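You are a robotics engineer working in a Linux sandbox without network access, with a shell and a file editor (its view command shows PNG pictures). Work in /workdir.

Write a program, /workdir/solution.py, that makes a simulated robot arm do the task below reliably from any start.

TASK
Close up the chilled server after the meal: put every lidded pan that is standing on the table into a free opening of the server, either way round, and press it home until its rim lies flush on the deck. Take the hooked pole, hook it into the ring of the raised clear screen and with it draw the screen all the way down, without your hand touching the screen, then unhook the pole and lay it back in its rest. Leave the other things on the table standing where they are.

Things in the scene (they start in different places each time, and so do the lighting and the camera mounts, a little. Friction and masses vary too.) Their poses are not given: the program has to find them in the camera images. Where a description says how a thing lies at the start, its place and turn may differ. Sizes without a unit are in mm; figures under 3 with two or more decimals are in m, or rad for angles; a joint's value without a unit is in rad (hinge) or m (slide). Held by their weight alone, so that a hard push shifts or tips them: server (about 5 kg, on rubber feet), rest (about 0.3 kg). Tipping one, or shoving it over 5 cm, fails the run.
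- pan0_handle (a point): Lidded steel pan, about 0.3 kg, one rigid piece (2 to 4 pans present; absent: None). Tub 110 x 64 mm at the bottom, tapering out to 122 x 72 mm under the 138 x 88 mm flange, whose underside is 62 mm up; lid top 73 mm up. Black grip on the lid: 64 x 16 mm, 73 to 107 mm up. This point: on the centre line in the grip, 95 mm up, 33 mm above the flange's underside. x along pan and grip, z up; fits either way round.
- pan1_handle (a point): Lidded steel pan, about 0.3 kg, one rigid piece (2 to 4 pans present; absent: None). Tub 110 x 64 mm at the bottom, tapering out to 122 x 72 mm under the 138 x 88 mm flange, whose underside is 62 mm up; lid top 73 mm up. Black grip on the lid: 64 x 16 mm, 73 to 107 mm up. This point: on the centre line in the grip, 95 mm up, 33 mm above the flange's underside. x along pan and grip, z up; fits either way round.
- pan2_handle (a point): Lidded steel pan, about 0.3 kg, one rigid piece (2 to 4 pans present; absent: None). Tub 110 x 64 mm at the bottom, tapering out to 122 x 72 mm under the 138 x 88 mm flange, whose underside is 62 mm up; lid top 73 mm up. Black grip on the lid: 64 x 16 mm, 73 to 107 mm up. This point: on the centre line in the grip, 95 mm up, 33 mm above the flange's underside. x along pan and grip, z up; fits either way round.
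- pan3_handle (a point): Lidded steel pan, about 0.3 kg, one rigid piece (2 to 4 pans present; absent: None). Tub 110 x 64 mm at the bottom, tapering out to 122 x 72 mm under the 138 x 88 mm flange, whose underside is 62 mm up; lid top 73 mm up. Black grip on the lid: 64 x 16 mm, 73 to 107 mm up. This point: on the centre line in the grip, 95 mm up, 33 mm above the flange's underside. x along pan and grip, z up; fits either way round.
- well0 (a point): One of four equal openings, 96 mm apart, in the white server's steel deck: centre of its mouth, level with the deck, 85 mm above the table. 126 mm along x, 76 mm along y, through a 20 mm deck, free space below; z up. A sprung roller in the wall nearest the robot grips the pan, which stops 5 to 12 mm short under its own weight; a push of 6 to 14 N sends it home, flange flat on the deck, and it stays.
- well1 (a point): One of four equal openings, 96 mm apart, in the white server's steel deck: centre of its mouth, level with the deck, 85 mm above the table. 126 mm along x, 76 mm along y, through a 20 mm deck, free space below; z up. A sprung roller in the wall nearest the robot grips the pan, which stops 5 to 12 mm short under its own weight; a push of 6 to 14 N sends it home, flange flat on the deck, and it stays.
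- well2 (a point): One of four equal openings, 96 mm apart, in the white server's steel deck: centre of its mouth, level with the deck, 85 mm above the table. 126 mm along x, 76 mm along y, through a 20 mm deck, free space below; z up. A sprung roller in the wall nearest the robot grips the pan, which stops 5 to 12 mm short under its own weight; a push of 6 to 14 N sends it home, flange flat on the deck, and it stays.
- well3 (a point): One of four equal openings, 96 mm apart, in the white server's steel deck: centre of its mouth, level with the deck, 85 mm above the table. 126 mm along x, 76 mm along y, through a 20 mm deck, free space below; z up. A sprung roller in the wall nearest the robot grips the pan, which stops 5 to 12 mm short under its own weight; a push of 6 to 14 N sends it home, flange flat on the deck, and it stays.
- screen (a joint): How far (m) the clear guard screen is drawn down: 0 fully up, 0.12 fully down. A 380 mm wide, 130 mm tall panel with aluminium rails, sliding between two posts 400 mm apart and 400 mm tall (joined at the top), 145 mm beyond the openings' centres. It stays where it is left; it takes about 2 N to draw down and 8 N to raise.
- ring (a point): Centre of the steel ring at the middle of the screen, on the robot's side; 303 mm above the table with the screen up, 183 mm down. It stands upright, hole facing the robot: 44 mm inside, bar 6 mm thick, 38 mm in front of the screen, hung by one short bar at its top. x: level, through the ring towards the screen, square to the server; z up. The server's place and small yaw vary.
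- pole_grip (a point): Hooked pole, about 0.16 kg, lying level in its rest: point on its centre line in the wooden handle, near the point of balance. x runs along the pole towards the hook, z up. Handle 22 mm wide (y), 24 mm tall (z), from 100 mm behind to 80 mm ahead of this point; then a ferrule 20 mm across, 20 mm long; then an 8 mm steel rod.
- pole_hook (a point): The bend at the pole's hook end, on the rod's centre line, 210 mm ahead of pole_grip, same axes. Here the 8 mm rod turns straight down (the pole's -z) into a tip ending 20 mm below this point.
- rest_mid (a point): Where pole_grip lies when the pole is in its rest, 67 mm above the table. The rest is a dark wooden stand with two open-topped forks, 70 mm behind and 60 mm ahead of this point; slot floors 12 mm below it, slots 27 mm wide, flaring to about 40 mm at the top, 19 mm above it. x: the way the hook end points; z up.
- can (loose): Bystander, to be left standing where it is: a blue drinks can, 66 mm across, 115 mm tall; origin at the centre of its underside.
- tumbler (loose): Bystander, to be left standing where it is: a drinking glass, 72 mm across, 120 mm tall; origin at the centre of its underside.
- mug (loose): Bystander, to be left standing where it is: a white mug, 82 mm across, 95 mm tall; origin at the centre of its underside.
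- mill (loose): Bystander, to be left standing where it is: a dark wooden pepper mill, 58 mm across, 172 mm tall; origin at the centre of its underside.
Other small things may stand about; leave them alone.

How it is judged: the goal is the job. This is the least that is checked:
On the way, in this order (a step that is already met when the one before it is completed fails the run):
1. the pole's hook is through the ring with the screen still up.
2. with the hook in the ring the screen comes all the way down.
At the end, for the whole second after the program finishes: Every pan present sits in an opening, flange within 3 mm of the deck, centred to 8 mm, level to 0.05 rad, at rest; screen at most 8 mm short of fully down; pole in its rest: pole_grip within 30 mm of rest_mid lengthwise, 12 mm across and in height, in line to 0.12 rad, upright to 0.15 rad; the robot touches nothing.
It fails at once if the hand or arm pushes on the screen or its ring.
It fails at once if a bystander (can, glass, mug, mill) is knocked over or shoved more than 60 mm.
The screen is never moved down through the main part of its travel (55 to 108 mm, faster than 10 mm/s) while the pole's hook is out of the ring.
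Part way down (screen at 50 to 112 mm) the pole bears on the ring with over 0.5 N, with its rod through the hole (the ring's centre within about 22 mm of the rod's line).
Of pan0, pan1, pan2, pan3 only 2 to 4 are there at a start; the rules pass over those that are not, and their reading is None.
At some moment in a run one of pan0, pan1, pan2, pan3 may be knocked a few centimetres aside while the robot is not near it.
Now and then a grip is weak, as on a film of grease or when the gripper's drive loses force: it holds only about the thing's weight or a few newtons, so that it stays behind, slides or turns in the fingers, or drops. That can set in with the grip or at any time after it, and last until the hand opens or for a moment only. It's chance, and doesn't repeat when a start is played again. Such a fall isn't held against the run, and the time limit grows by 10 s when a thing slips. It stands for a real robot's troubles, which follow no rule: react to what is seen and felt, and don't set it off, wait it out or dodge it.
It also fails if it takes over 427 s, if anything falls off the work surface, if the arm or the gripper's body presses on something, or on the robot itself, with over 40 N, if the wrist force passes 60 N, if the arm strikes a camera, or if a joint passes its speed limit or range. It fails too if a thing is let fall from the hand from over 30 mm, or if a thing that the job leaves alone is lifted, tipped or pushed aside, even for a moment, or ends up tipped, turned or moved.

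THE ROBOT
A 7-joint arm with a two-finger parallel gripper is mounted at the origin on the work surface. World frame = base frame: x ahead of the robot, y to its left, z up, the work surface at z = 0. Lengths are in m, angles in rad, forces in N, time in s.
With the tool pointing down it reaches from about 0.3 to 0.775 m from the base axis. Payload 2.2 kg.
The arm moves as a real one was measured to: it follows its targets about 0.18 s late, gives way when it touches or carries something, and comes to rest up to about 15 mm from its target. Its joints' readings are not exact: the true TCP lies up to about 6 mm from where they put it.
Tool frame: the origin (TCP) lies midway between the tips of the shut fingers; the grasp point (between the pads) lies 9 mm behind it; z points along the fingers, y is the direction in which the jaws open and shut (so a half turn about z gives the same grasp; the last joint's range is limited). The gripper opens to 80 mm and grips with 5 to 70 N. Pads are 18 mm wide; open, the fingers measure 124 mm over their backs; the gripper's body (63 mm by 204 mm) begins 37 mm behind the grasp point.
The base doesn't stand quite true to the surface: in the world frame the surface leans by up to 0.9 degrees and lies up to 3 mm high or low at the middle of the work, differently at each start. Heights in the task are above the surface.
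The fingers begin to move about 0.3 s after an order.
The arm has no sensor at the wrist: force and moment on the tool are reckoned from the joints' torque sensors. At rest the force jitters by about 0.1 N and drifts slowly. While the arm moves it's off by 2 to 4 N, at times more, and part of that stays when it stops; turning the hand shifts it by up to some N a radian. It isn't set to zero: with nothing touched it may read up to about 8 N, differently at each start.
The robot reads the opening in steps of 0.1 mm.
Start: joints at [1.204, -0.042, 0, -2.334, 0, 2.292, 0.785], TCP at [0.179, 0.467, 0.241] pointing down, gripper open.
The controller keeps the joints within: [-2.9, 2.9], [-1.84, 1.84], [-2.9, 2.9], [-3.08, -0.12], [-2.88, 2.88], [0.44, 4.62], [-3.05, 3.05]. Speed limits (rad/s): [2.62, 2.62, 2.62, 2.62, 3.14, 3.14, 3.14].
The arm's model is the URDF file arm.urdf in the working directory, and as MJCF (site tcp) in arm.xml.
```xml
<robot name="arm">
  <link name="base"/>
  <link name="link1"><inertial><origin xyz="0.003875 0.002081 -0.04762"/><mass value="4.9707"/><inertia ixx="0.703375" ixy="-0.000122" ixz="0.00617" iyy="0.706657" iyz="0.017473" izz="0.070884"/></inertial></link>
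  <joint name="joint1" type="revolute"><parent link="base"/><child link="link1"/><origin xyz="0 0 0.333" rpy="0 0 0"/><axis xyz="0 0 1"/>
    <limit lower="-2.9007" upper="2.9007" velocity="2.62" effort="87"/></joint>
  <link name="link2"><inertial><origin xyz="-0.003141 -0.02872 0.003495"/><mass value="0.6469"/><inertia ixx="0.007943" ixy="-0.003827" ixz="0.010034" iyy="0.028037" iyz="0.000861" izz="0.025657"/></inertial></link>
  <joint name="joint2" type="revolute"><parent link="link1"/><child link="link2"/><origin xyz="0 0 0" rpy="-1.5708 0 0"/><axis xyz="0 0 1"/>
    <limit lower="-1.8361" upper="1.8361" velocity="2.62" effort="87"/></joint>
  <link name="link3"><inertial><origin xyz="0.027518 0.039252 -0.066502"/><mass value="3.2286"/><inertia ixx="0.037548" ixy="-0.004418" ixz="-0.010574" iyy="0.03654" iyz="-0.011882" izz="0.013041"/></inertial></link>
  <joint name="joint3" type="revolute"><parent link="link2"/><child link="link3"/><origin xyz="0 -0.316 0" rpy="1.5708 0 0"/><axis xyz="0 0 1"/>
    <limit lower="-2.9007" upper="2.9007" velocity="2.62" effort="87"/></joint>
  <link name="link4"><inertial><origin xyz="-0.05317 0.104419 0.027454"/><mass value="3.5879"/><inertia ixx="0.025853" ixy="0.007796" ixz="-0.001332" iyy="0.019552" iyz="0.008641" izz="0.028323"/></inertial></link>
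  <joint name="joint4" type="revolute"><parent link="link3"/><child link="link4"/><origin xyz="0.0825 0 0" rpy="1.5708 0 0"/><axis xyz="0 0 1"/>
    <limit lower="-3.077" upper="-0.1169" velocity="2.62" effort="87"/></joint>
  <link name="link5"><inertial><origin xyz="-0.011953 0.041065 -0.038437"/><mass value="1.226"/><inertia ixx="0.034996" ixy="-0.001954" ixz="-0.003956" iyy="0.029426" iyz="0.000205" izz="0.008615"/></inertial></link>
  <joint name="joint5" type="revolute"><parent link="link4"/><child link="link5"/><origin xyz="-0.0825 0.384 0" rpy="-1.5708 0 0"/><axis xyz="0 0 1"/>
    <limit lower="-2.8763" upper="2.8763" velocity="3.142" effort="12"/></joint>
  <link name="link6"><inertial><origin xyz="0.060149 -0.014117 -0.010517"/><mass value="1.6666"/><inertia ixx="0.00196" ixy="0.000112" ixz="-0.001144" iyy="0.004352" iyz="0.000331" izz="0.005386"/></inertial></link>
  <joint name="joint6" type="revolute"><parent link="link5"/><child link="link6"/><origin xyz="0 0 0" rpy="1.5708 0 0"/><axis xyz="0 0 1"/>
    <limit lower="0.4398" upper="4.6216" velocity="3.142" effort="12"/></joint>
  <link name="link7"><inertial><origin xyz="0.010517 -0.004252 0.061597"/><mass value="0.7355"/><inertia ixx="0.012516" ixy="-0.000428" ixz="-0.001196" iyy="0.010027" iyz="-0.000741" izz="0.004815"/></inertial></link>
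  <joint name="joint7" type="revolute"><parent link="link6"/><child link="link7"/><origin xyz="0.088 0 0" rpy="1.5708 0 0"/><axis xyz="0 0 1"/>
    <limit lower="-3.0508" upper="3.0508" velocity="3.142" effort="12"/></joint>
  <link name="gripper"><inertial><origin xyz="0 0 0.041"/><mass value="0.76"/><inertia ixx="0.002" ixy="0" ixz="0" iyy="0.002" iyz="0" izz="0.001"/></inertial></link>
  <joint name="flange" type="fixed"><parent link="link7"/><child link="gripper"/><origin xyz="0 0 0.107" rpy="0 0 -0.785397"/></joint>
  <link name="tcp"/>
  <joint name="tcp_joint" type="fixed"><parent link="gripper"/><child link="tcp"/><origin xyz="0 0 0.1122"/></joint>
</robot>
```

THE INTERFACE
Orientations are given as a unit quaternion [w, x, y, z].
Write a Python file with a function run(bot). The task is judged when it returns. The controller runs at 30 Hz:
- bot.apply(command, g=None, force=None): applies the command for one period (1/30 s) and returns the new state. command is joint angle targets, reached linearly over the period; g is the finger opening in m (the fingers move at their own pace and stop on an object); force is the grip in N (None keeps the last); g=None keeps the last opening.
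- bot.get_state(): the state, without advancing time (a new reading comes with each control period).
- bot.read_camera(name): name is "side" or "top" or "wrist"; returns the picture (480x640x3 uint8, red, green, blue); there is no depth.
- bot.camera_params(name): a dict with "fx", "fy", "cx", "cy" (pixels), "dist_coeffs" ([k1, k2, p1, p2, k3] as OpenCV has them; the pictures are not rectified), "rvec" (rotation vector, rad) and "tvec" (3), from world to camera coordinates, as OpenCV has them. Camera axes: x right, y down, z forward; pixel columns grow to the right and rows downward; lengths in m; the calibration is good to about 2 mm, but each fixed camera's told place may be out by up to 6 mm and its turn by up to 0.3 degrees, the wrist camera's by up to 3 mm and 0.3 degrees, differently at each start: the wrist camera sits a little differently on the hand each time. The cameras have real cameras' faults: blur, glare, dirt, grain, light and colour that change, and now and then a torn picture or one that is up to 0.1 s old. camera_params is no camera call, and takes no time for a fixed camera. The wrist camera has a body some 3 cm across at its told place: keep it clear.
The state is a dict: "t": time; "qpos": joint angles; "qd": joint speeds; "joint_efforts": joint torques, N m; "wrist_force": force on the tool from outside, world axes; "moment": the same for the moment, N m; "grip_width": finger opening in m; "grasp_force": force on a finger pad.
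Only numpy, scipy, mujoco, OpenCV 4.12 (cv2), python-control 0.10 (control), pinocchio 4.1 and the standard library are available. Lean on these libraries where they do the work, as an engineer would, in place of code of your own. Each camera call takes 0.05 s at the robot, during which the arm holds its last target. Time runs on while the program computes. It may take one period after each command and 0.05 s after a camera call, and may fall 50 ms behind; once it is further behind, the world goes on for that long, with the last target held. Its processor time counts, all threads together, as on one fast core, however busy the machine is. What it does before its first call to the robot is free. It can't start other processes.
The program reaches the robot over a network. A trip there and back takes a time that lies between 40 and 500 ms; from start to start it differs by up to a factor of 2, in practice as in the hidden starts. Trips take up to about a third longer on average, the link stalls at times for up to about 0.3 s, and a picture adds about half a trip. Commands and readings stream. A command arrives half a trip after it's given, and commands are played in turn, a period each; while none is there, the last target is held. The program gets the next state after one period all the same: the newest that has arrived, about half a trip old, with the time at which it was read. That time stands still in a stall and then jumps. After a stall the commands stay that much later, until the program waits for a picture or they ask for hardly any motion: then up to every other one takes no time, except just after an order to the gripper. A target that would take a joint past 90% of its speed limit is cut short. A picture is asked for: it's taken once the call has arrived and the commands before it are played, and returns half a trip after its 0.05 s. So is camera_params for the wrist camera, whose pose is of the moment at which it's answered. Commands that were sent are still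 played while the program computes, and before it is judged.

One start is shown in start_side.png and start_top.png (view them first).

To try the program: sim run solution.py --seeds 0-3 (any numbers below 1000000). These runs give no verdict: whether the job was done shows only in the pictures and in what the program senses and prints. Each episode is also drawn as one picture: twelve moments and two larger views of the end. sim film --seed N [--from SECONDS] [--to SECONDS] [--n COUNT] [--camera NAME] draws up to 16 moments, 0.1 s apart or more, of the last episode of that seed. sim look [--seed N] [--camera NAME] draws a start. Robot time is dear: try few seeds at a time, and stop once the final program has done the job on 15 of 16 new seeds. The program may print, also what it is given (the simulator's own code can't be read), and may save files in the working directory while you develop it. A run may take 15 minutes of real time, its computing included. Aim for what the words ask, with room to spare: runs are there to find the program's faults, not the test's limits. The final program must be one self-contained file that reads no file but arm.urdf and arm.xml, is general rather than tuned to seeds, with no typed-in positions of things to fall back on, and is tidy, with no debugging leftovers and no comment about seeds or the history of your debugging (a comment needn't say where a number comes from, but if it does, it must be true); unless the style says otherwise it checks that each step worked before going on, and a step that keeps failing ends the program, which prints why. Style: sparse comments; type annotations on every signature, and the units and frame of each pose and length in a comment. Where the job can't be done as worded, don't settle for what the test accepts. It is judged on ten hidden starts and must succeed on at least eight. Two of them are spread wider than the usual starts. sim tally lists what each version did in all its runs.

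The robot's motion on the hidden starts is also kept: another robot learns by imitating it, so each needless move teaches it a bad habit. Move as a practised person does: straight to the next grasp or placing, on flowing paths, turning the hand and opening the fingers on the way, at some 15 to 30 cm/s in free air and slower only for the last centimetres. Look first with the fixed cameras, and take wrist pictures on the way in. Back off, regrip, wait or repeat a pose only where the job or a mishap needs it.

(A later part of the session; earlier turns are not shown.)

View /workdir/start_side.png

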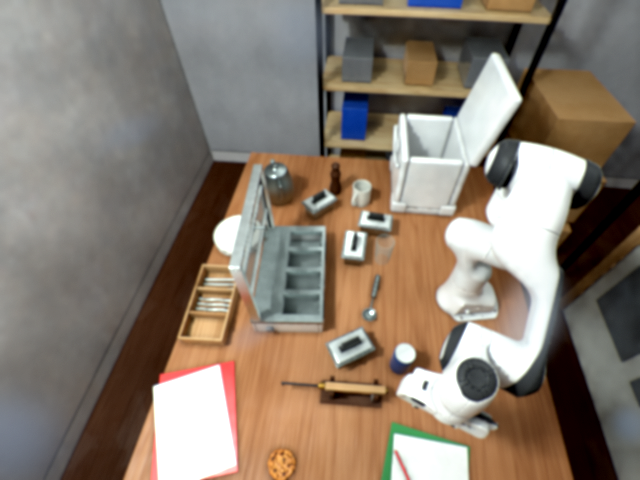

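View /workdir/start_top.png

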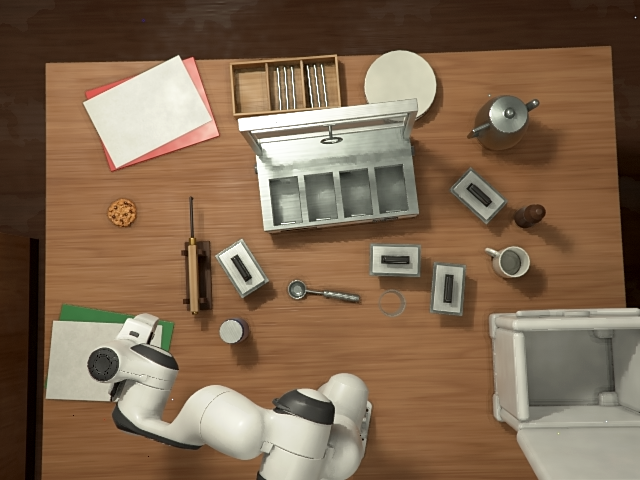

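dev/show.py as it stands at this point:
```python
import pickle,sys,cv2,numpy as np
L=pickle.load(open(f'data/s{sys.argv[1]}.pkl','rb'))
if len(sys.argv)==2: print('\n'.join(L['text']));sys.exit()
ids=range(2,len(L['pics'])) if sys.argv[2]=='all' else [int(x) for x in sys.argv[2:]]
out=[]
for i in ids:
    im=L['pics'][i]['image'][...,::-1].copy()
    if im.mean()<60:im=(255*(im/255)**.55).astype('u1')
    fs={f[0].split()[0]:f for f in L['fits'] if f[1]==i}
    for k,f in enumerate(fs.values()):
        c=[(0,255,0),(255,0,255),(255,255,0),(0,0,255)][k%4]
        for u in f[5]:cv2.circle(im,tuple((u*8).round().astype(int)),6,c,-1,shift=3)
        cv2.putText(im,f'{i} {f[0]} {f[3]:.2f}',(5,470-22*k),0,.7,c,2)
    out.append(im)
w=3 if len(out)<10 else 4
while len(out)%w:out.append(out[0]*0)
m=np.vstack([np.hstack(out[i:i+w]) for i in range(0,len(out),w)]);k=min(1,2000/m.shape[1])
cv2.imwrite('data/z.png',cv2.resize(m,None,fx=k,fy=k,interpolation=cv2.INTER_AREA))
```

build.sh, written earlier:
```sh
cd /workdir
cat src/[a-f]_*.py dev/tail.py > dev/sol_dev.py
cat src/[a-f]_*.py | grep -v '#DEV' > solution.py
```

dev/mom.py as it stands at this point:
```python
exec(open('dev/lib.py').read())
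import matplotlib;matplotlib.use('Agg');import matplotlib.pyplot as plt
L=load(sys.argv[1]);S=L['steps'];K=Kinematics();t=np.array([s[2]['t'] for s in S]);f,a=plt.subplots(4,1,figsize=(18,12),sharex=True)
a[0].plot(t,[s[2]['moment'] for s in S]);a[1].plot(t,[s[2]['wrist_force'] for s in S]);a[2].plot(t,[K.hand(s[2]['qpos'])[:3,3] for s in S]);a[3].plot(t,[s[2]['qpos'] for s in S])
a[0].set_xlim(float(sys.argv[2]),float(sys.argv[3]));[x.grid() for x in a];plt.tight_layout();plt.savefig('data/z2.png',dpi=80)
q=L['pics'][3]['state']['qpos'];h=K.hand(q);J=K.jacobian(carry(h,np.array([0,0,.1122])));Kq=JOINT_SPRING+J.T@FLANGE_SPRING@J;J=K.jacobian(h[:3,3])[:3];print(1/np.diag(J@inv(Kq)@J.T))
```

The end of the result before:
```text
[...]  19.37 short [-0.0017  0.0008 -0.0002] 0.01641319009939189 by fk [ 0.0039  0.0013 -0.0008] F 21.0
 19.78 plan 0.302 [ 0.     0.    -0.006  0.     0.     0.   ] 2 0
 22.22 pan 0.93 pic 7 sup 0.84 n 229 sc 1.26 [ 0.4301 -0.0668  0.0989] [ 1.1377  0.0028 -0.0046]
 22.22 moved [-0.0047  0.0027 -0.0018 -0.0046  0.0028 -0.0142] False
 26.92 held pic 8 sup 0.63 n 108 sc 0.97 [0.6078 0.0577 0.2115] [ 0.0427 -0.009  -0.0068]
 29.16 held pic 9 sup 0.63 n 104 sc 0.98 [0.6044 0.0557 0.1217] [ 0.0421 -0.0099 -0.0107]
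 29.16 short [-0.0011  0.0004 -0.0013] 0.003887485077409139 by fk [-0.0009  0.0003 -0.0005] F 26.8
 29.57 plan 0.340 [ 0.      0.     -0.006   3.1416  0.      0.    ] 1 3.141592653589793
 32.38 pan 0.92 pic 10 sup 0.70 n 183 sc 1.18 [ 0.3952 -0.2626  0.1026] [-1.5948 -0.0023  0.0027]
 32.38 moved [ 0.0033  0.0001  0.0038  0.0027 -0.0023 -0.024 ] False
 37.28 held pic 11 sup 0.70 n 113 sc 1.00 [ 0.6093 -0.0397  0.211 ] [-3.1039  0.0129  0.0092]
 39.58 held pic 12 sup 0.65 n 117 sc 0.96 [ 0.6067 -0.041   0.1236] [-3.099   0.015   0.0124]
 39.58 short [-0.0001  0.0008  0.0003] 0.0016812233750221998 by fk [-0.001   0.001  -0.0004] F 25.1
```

```bash
cd /workdir && python dev/show.py 28 | sed -n '8,20p;30,50p' | cut -c1-150; python dev/show.py 38 | sed -n '26,50p' | cut -c1-150; python - <<'E'
exec(open('dev/lib.py').read())
K=Kinematics()
for s,i in((28,7),(37,5),(28,11+1)):
    L=load(s);f=[f for f in L['fits'] if f[1]==i];H=inv(L['pics'][i]['hand'])@f[0][2];S=f[-1][2];print(s,eul(H),eul(S))
    for q,c,st,b,l in L['steps'][L['pics'][i]['step']:L['pics'][i+1]['step']:4][:20]:
        print('%.2f'%st['t'],eul(inv(S)@K.hand(st['qpos'])@H)-[0,0,.033,0,0,0],'%.4f'%(eul(inv(S)@K.hand(q)@H)[2]-.033),np.round(st['wrist_force'],1),l)
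E
python dev/show.py 28 3 4 5 6 7 8
```

View /workdir/data/z.png

```text
 20.93 pan 0.78 pic 5 sup 0.53 n 120 sc 0.83 [0.6143 0.052  0.1516] [-0.0594  0.0941  0.6172]
 21.03 plan 0.426 [-0.012   0.     -0.006   6.2832  0.      0.    ] 3 0
 25.71 held pic 6 sup 0.64 n 112 sc 0.94 [0.6098 0.1017 0.2076] [-0.0999  0.0036  0.0037]
 25.76 server pic 6 sup 0.71 n 131 sc 0.66 [ 0.603  -0.0489  0.0927] [-0.0876 -0.0028  0.003 ]
 29.01 held pic 7 sup 0.63 n 114 sc 0.92 [0.6147 0.0946 0.2132] [-0.0869 -0.0028  0.0019]
 29.01 server pic 7 sup 0.65 n 147 sc 0.75 [ 0.6027 -0.0489  0.0929] [-0.0837 -0.0038  0.0029]
 32.20 held pic 8 sup 0.64 n 118 sc 0.92 [0.6138 0.0947 0.2134] [-0.0829 -0.004   0.0017]
 32.20 server pic 8 sup 0.71 n 160 sc 0.76 [ 0.603  -0.0493  0.0925] [-0.0814 -0.0062  0.0033]
 35.64 held pic 9 sup 0.64 n 119 sc 0.92 [0.6137 0.0943 0.2143] [-0.0808 -0.0057  0.0024]
 35.64 server pic 9 sup 0.72 n 164 sc 0.76 [ 0.6024 -0.0494  0.0925] [-0.08   -0.008   0.0034]
 38.05 held pic 10 sup 0.69 n 134 sc 0.98 [0.6125 0.0952 0.1247] [-0.0807 -0.0133  0.009 ]
 38.05 short [-0.0012  0.0011 -0.0012] 0.007720678170237821 by fk [0.0005 0.0012 0.0017] F 32.6
 38.43 plan 0.148 [ 0.     0.    -0.006  0.     0.     0.   ] 2 0
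 51.25 plan 0.473 [-0.012   0.     -0.006   6.2832  0.      0.    ] 0 0
 56.38 held pic 15 sup 0.71 n 132 sc 0.98 [ 0.5855 -0.1922  0.2121] [-0.0763 -0.0138  0.0034]
 56.38 server pic 15 sup 0.78 n 94 sc 0.80 [ 0.5966 -0.0524  0.0898] [-0.074  -0.0128 -0.0018]
 58.80 held pic 16 sup 0.69 n 130 sc 0.98 [ 0.5846 -0.1951  0.1242] [-0.0755 -0.0142  0.0005]
 58.80 short [-0.001   0.0007  0.0012] 0.0027442299081894667 by fk [-0.0009  0.0008  0.0013] F 28.6
 59.22 plan 0.375 [ 0.     0.    -0.006  0.     0.     0.   ] 1 0
 62.17 pan 0.84 pic 17 sup 0.76 n 219 sc 0.72 [ 0.3334 -0.3288  0.0973] [ 1.4771  0.0003 -0.0029]
 62.17 moved [-0.003   0.007  -0.0006 -0.0029  0.0003  0.0111] False
 65.57 pan lost at [ 0.3339 -0.3293  0.1076] w 0.015827
 67.77 pan 0.91 pic 18 sup 0.76 n 225 sc 0.72 [ 0.3316 -0.3288  0.0981] [ 1.4751  0.0025 -0.0149]
 67.77 plan 0.258 [ 0.     0.    -0.006  0.     0.     0.   ] 1 0
 73.37 held pic 19 sup 0.72 n 115 sc 1.00 [ 0.5927 -0.0984  0.2094] [-0.0737 -0.0094  0.0008]
 73.37 server pic 19 sup 0.76 n 88 sc 0.81 [ 0.599  -0.0528  0.0898] [-0.0743 -0.014  -0.0015]
 75.76 held pic 20 sup 0.71 n 113 sc 0.92 [ 0.5943 -0.0992  0.1256] [-0.0763 -0.0093  0.0013]
 75.76 short [-0.0008  0.0013  0.0027] 0.005455234863369147 by fk [-0.0015  0.0015  0.0011] F 27.7
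 39.58 held pic 12 sup 0.65 n 117 sc 0.96 [ 0.6067 -0.041   0.1236] [-3.099   0.015   0.0124]
 39.58 short [-0.0001  0.0008  0.0003] 0.0016812233750221998 by fk [-0.001   0.001  -0.0004] F 25.1
 39.97 plan 0.866 [ 0.      0.     -0.006   1.5708  0.      0.    ] 0 0
 42.72 pan 0.94 pic 13 sup 0.65 n 184 sc 1.06 [ 0.5935 -0.398   0.1053] [-0.1691 -0.002  -0.0018]
 42.72 moved [-0.0011 -0.0032  0.0027 -0.0018 -0.002   0.0403] False
 47.94 pan lost at [ 0.5922 -0.3966  0.1194] w 0.063308
 49.92 pan 1.06 pic 14 sup 0.69 n 194 sc 1.09 [ 0.5926 -0.3979  0.105 ] [-0.1754 -0.0172 -0.0098]
 49.92 plan 0.663 [ 0.      0.     -0.006   1.5708  0.      0.    ] 0 0
 54.73 held pic 15 sup 0.46 n 107 sc 0.94 [ 0.6089 -0.136   0.2126] [ 0.0374 -0.0157 -0.013 ]
 54.73 server pic 15 sup 0.79 n 62 sc 0.81 [0.6046 0.0039 0.0892] [ 0.0439 -0.0145 -0.0151]
 57.02 held pic 16 sup 0.50 n 114 sc 0.89 [ 0.6104 -0.1391  0.1246] [ 0.0382 -0.0147 -0.0165]
 57.02 short [0.     0.0004 0.0003] 0.0014377360633917073 by fk [ 0.0001  0.0004 -0.0001] F 25.0
28 [ 0.0086  0.0019 -0.0003 -0.0007 -0.001   0.0005] [ 0.6027 -0.0489  0.0929 -0.0837 -0.0038  0.0029]
29.04 [ 0.0005  0.1444  0.0869 -0.003   0.001  -0.001 ] 0.0869 [-1.7  2.3 -2.7] 2.9
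29.13 [ 0.0005  0.1444  0.0869 -0.003   0.0011 -0.001 ] 0.0853 [-1.6  2.2 -2.7] 2.9
29.27 [ 0.0005  0.1444  0.0869 -0.003   0.001  -0.001 ] 0.0777 [-1.5  2.1 -2.7] 2.9
29.41 [ 0.0005  0.1443  0.0869 -0.003   0.001  -0.001 ] 0.0684 [-1.4  2.2 -2.6] 2.9
29.56 [ 0.0004  0.1443  0.0865 -0.0031  0.0016 -0.0011] 0.0602 [-2.   1.4 -1.5] 2.9
29.70 [-0.0003  0.1446  0.0794 -0.0019  0.0031  0.0002] 0.0495 [-2.3  0.4  0.8] 2.9
29.81 [-0.0007  0.1446  0.0714 -0.0013  0.004   0.0014] 0.0354 [-2.6  0.8  0.1] 2.9
29.98 [-0.0008  0.1447  0.0595 -0.0015  0.0049  0.0027] 0.0209 [-3.4  0.3  4.7] 2.9
30.05 [-0.002   0.1451  0.058  -0.0007  0.0071  0.0021] 0.0096 [-8.2 -0.4 11.4] 2.9
30.25 [-0.0031  0.1453  0.0567 -0.0013  0.0052 -0.0001] 0.0076 [-13.8  -1.   22.6] 2.9
30.38 [-0.0031  0.146   0.0549 -0.0008 -0.0041  0.0006] 0.0076 [-13.3   0.3  23.9] 2.9
30.51 [-0.0012  0.1473  0.0536 -0.0016 -0.021   0.0036] 0.0076 [-16.2  -0.6  30.5] 2.9
30.61 [-0.0006  0.1475  0.0539 -0.0023 -0.0248  0.0035] 0.0076 [-15.2  -0.6  28.2] 2.9
30.77 [-0.0005  0.1475  0.054  -0.0024 -0.0255  0.0036] 0.0076 [-15.4  -0.6  28.8] 2.9
30.89 [-0.0005  0.1474  0.054  -0.0025 -0.0255  0.0036] 0.0542 [-15.3  -0.6  28.7] 2.9
31.03 [-0.0005  0.1474  0.054  -0.0025 -0.0255  0.0036] 0.0588 [-15.3  -0.5  28.7] 2.9
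31.18 [-0.0005  0.1474  0.054  -0.0025 -0.0255  0.0036] 0.0716 [-15.3  -0.5  28.7] 2.9
31.28 [ 0.0009  0.1475  0.0572 -0.0031 -0.0329  0.005 ] 0.0834 [-2.6 -1.3  0.6] 2.9
31.43 [-0.0005  0.1468  0.0625 -0.0023 -0.0245  0.0019] 0.0869 [-2.3 -0.4 -3.4] 2.9
37 [ 0.0171  0.0002 -0.0029 -0.0013 -0.001  -0.0007] [ 0.5865 -0.0393  0.0876  0.0434 -0.001  -0.0056]
16.62 [-0.0136  0.1413  0.0812  0.0043  0.0057  0.0083] 0.0812 [ 2.2  3.3 -2.6] 2.9
16.77 [-0.0137  0.1413  0.081   0.0045  0.0055  0.0083] 0.0803 [ 1.2  3.2 -3.4] 2.9
16.89 [-0.0137  0.1413  0.0809  0.0045  0.0056  0.0082] 0.0760 [ 1.4  3.1 -3.3] 2.9
17.04 [-0.0134  0.1413  0.0794  0.0042  0.0077  0.0079] 0.0694 [ 0.9  3.4 -2.1] 2.9
17.18 [-0.0085  0.1421  0.0755  0.0021  0.0085  0.007 ] 0.0616 [-0.3  4.1 -3.6] 2.9
17.28 [-0.0033  0.1428  0.0711  0.0001  0.0064  0.0051] 0.0517 [ 0.2  2.7 -2.6] 2.9
17.44 [-0.0007  0.1431  0.0628 -0.001   0.0059  0.0037] 0.0379 [ 2.1  3.  -3.7] 2.9
17.57 [-0.0003  0.1433  0.0537 -0.0008  0.0064  0.0033] 0.0234 [ 1.8  4.2 -3.4] 2.9
17.69 [ 0.0027  0.144   0.0467 -0.0005 -0.0054  0.0047] 0.0107 [ 2.6  4.1 -2.1] 2.9
17.84 [ 0.0021  0.1439  0.0324 -0.0004 -0.0041  0.0039] 0.0068 [ 3.8  4.  -2.8] 2.9
17.95 [ 0.0024  0.1439  0.0192 -0.0002 -0.0038  0.0033] 0.0068 [-1.   2.5  1.5] 2.9
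18.10 [0.     0.1442 0.0073 0.0018 0.0022 0.0023] 0.0068 [-0.9  2.8  1.5] 2.9
18.19 [-0.0001  0.1442  0.0067  0.0019  0.002   0.0024] 0.0068 [-0.4  2.6  0.9] 2.9
18.38 [-0.0001  0.1443  0.0067  0.002   0.002   0.0024] 0.0068 [-0.4  2.5  0.8] 2.9
18.48 [-0.0001  0.1442  0.0067  0.0019  0.002   0.0024] 0.0068 [-0.4  2.5  0.8] 2.9
18.63 [-0.0001  0.1443  0.0067  0.0021  0.0021  0.0024] 0.0096 [-0.4  2.6  0.9] 2.9
18.78 [-0.0001  0.1443  0.0067  0.0027  0.002   0.0024] 0.0209 [-0.1  2.7  0.9] 2.9
18.89 [0.0002 0.1443 0.0078 0.0028 0.0006 0.0026] 0.0367 [ 2.8  3.5 -5.7] 2.9
19.01 [ 0.0011  0.1443  0.0145  0.0027 -0.0029  0.0033] 0.0527 [ 2.6  3.5 -8.2] 2.9
19.18 [ 0.0026  0.1446  0.0333  0.0022 -0.0046  0.0044] 0.0686 [ 2.5  4.2 -5.7] 2.9
28 [-0.0016  0.0019  0.0074  0.0012  0.0006  0.0004] [ 0.6006 -0.0509  0.0915 -0.0744 -0.0126  0.0003]
45.47 [ 0.0004  0.0514  0.089  -0.0058  0.0078  0.0044] 0.0890 [-2.7  0.2  0.1] 2.9
45.61 [ 0.0004  0.0515  0.089  -0.0059  0.0077  0.0044] 0.0875 [-2.8  0.1  0. ] 2.9
45.74 [ 0.0004  0.0515  0.089  -0.0058  0.0078  0.0044] 0.0799 [-2.8  0.1 -0.1] 2.9
45.88 [ 0.0003  0.0515  0.0888 -0.0058  0.0082  0.0044] 0.0703 [-2.8  0.1  0.3] 2.9
45.98 [-0.0002  0.0515  0.0865 -0.0056  0.0088  0.0044] 0.0621 [-2.9 -0.1  0.6] 2.9
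46.14 [-0.0007  0.0507  0.0767 -0.0033  0.0065  0.0043] 0.0524 [-2.2  1.  -0.7] 2.9
46.27 [-0.0009  0.0497  0.0675 -0.002   0.0049  0.0037] 0.0388 [-2.8  0.9  0.5] 2.9
46.38 [-0.0008  0.0495  0.0619 -0.0019  0.0045  0.0037] 0.0242 [-2.6  0.8 -0. ] 2.9
46.54 [-0.0008  0.0492  0.0506 -0.0022  0.0043  0.0038] 0.0111 [-2.4  0.4  1. ] 2.9
46.68 [-0.001   0.0491  0.0362 -0.0025  0.0047  0.004 ] 0.0025 [-3.3  0.3  0.9] 2.9
46.81 [ 0.      0.0489  0.0231 -0.0026  0.0016  0.0042] 0.0000 [-0.1 -0.2  0.8] 2.9
46.95 [ 0.0005  0.0488  0.0109 -0.003   0.0002  0.0045] -0.0000 [-4.1  0.   4. ] -3.1
47.08 [ 0.0002  0.0489  0.0079 -0.0027 -0.0006  0.0045] -0.0000 [-5.7 -0.4  6.1] -15.1
47.21 [ 0.0002  0.0488  0.0079 -0.0028 -0.0006  0.0045] -0.0000 [-5.7 -0.3  6.4] -22.0
```

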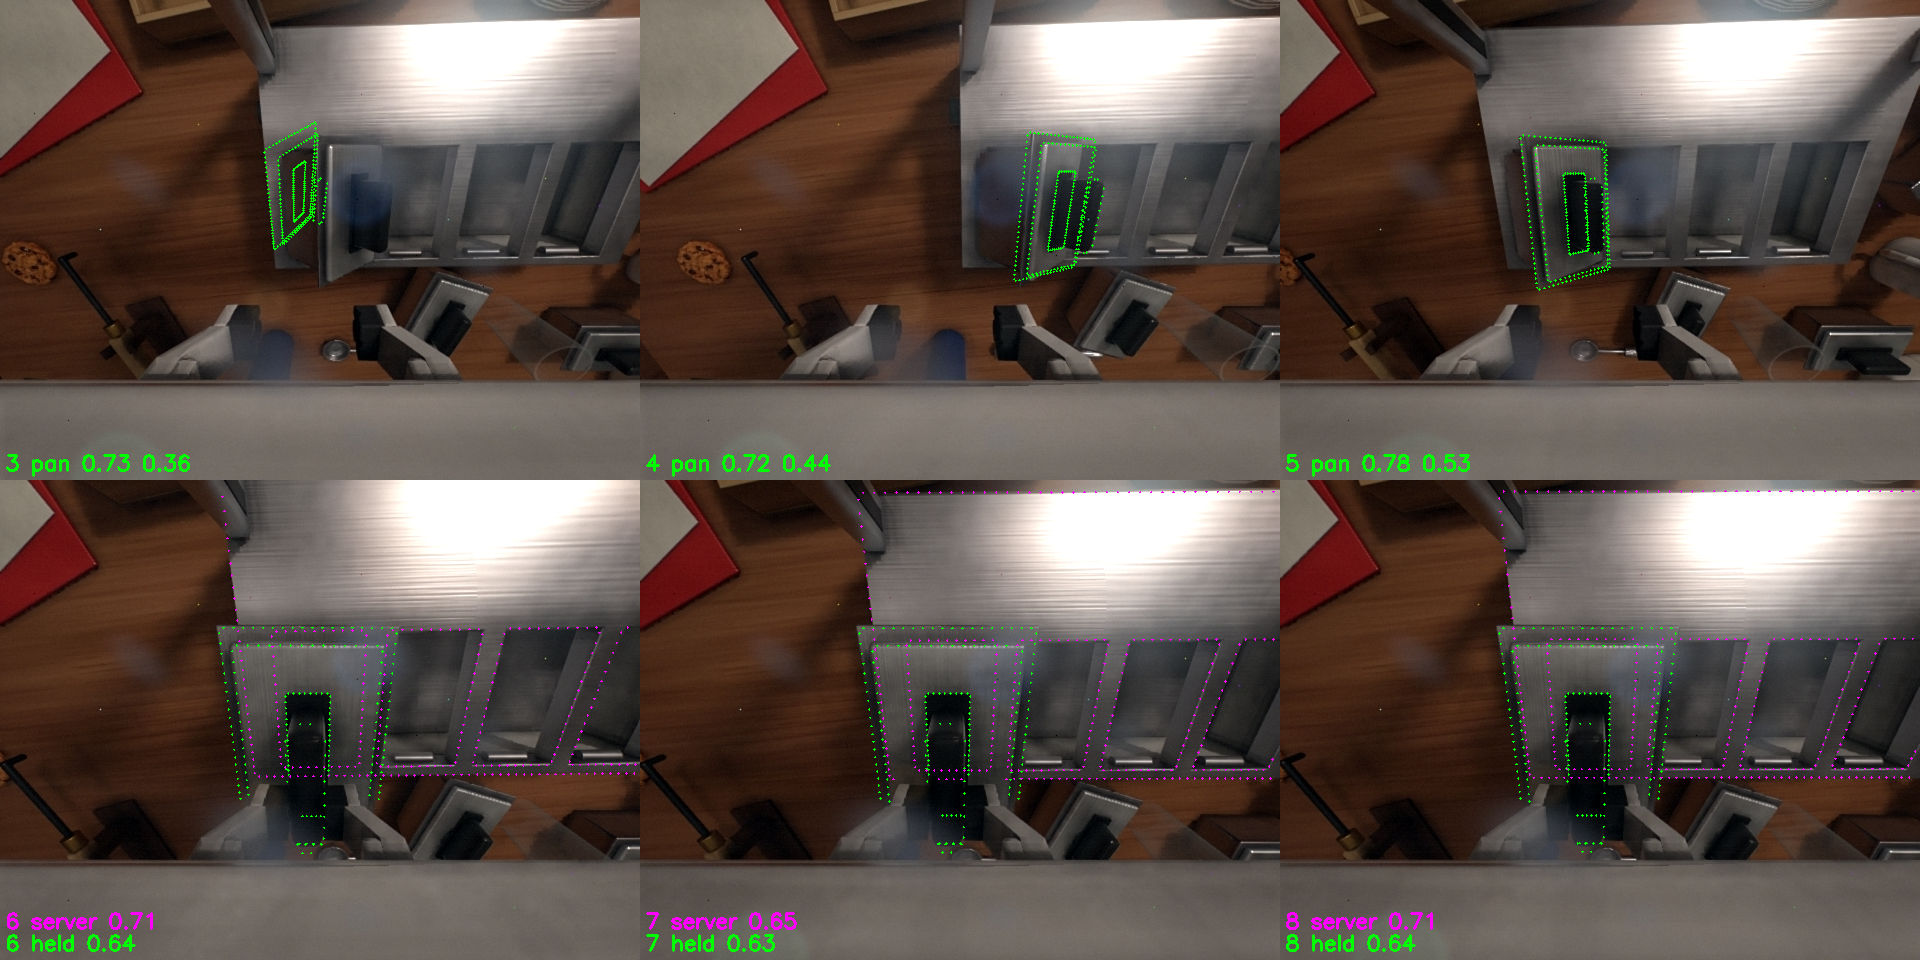

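```bash
cd /workdir && sh build.sh && python - <<'E'
exec(open('dev/lib.py').read())
class A:pass
J=Job.__new__(Job);J.arm=A()
for s,ids in((28,(6,7,8,9,10,12,13,15,19)),(37,(5,6,7,9,12)),(38,(8,11,15)),(36,(5,6,8)),(26,(3,6,9,12))):
    L=load(s)
    for i in ids:
        p=L['pics'][i];J.arm.hand=p['hand'];f=[f for f in L['fits'] if f[1]==i][0];H=inv(p['hand'])@f[2];v=view_of(p)
        a=fit(v,PAN.edges,f[2],[1e-4]*6,PAN.solids,reach=2);b=J.see_slipped(v,PAN,H,.4,.012,.016)
        print(s,i,'%.2f %.2f -> %.2f %.2f'%(a.score,a.support,b.score,b.support),offset(f[2],b.pose))
E
```

```text
28 6 0.94 0.63 -> 1.03 0.70 [-0.0015  0.     -0.0023 -0.0001 -0.072  -0.0012]
28 7 0.91 0.62 -> 1.01 0.68 [-0.0018  0.     -0.002   0.0004 -0.1034 -0.0008]
28 8 0.91 0.64 -> 1.03 0.70 [-0.0016  0.     -0.0017  0.0004 -0.0905 -0.0006]
28 9 0.92 0.63 -> 1.03 0.69 [-0.0018  0.     -0.0025  0.0004 -0.098  -0.0001]
28 10 0.96 0.68 -> 1.02 0.70 [-0.0008  0.     -0.0003  0.0003 -0.0554  0.0004]
28 12 0.98 0.72 -> 1.00 0.73 [ 0.0008 -0.      0.0011 -0.0001  0.0282  0.0003]
28 13 0.91 0.71 -> 0.96 0.70 [ 0.0008 -0.      0.001  -0.0006  0.0309 -0.0002]
28 15 0.98 0.70 -> 1.02 0.72 [-0.0006  0.     -0.0009  0.0005 -0.0298 -0.0001]
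28 19 1.01 0.73 -> 1.01 0.73 [ 0.0002 -0.      0.     -0.0003  0.0097  0.0005]
37 5 1.13 0.51 -> 1.18 0.49 [ 0.0011  0.0001  0.0011 -0.0011  0.0518 -0.0011]
37 6 1.13 0.65 -> 1.16 0.66 [ 0.0018 -0.     -0.0007  0.0002  0.0423  0.0015]
37 7 1.12 0.61 -> 1.12 0.64 [-0.0002 -0.      0.0001 -0.0001 -0.005   0.001 ]
37 9 1.08 0.69 -> 1.08 0.61 [ 0.0011  0.0002  0.0027 -0.0002  0.0327 -0.0001]
37 12 1.03 0.67 -> 1.06 0.67 [ 0.0002 -0.0004 -0.0003  0.0304  0.0003 -0.0007]
38 8 0.95 0.62 -> 0.96 0.61 [ 0.0007  0.      0.0009 -0.0003  0.0259 -0.0006]
38 11 0.98 0.69 -> 1.01 0.69 [-0.0001  0.     -0.0001  0.0001 -0.0089 -0.    ]
38 15 0.94 0.46 -> 0.94 0.50 [-0.0001  0.0002 -0.0001 -0.0142 -0.0002 -0.0005]
36 5 1.05 0.72 -> 1.11 0.72 [-0.0016  0.     -0.0023  0.0002 -0.0862  0.002 ]
36 6 0.85 0.62 -> 1.11 0.74 [-0.0069 -0.0001 -0.0005  0.0003 -0.0004  0.0014]
36 8 1.02 0.78 -> 1.02 0.79 [ 0.0006  0.      0.001  -0.0001  0.0251  0.0007]
26 3 0.92 0.69 -> 0.94 0.63 [ 0.0001  0.0001 -0.0004 -0.0003 -0.0067 -0.0001]
26 6 1.02 0.66 -> 1.07 0.67 [-0.0003 -0.     -0.0002  0.0009 -0.0202  0.0002]
26 9 0.66 0.67 -> 0.67 0.65 [ 0.0004 -0.      0.0007 -0.0001  0.0172  0.0008]
26 12 0.82 0.69 -> 0.88 0.62 [-0.001  -0.0001 -0.0011 -0.0002 -0.0535 -0.0008]
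```

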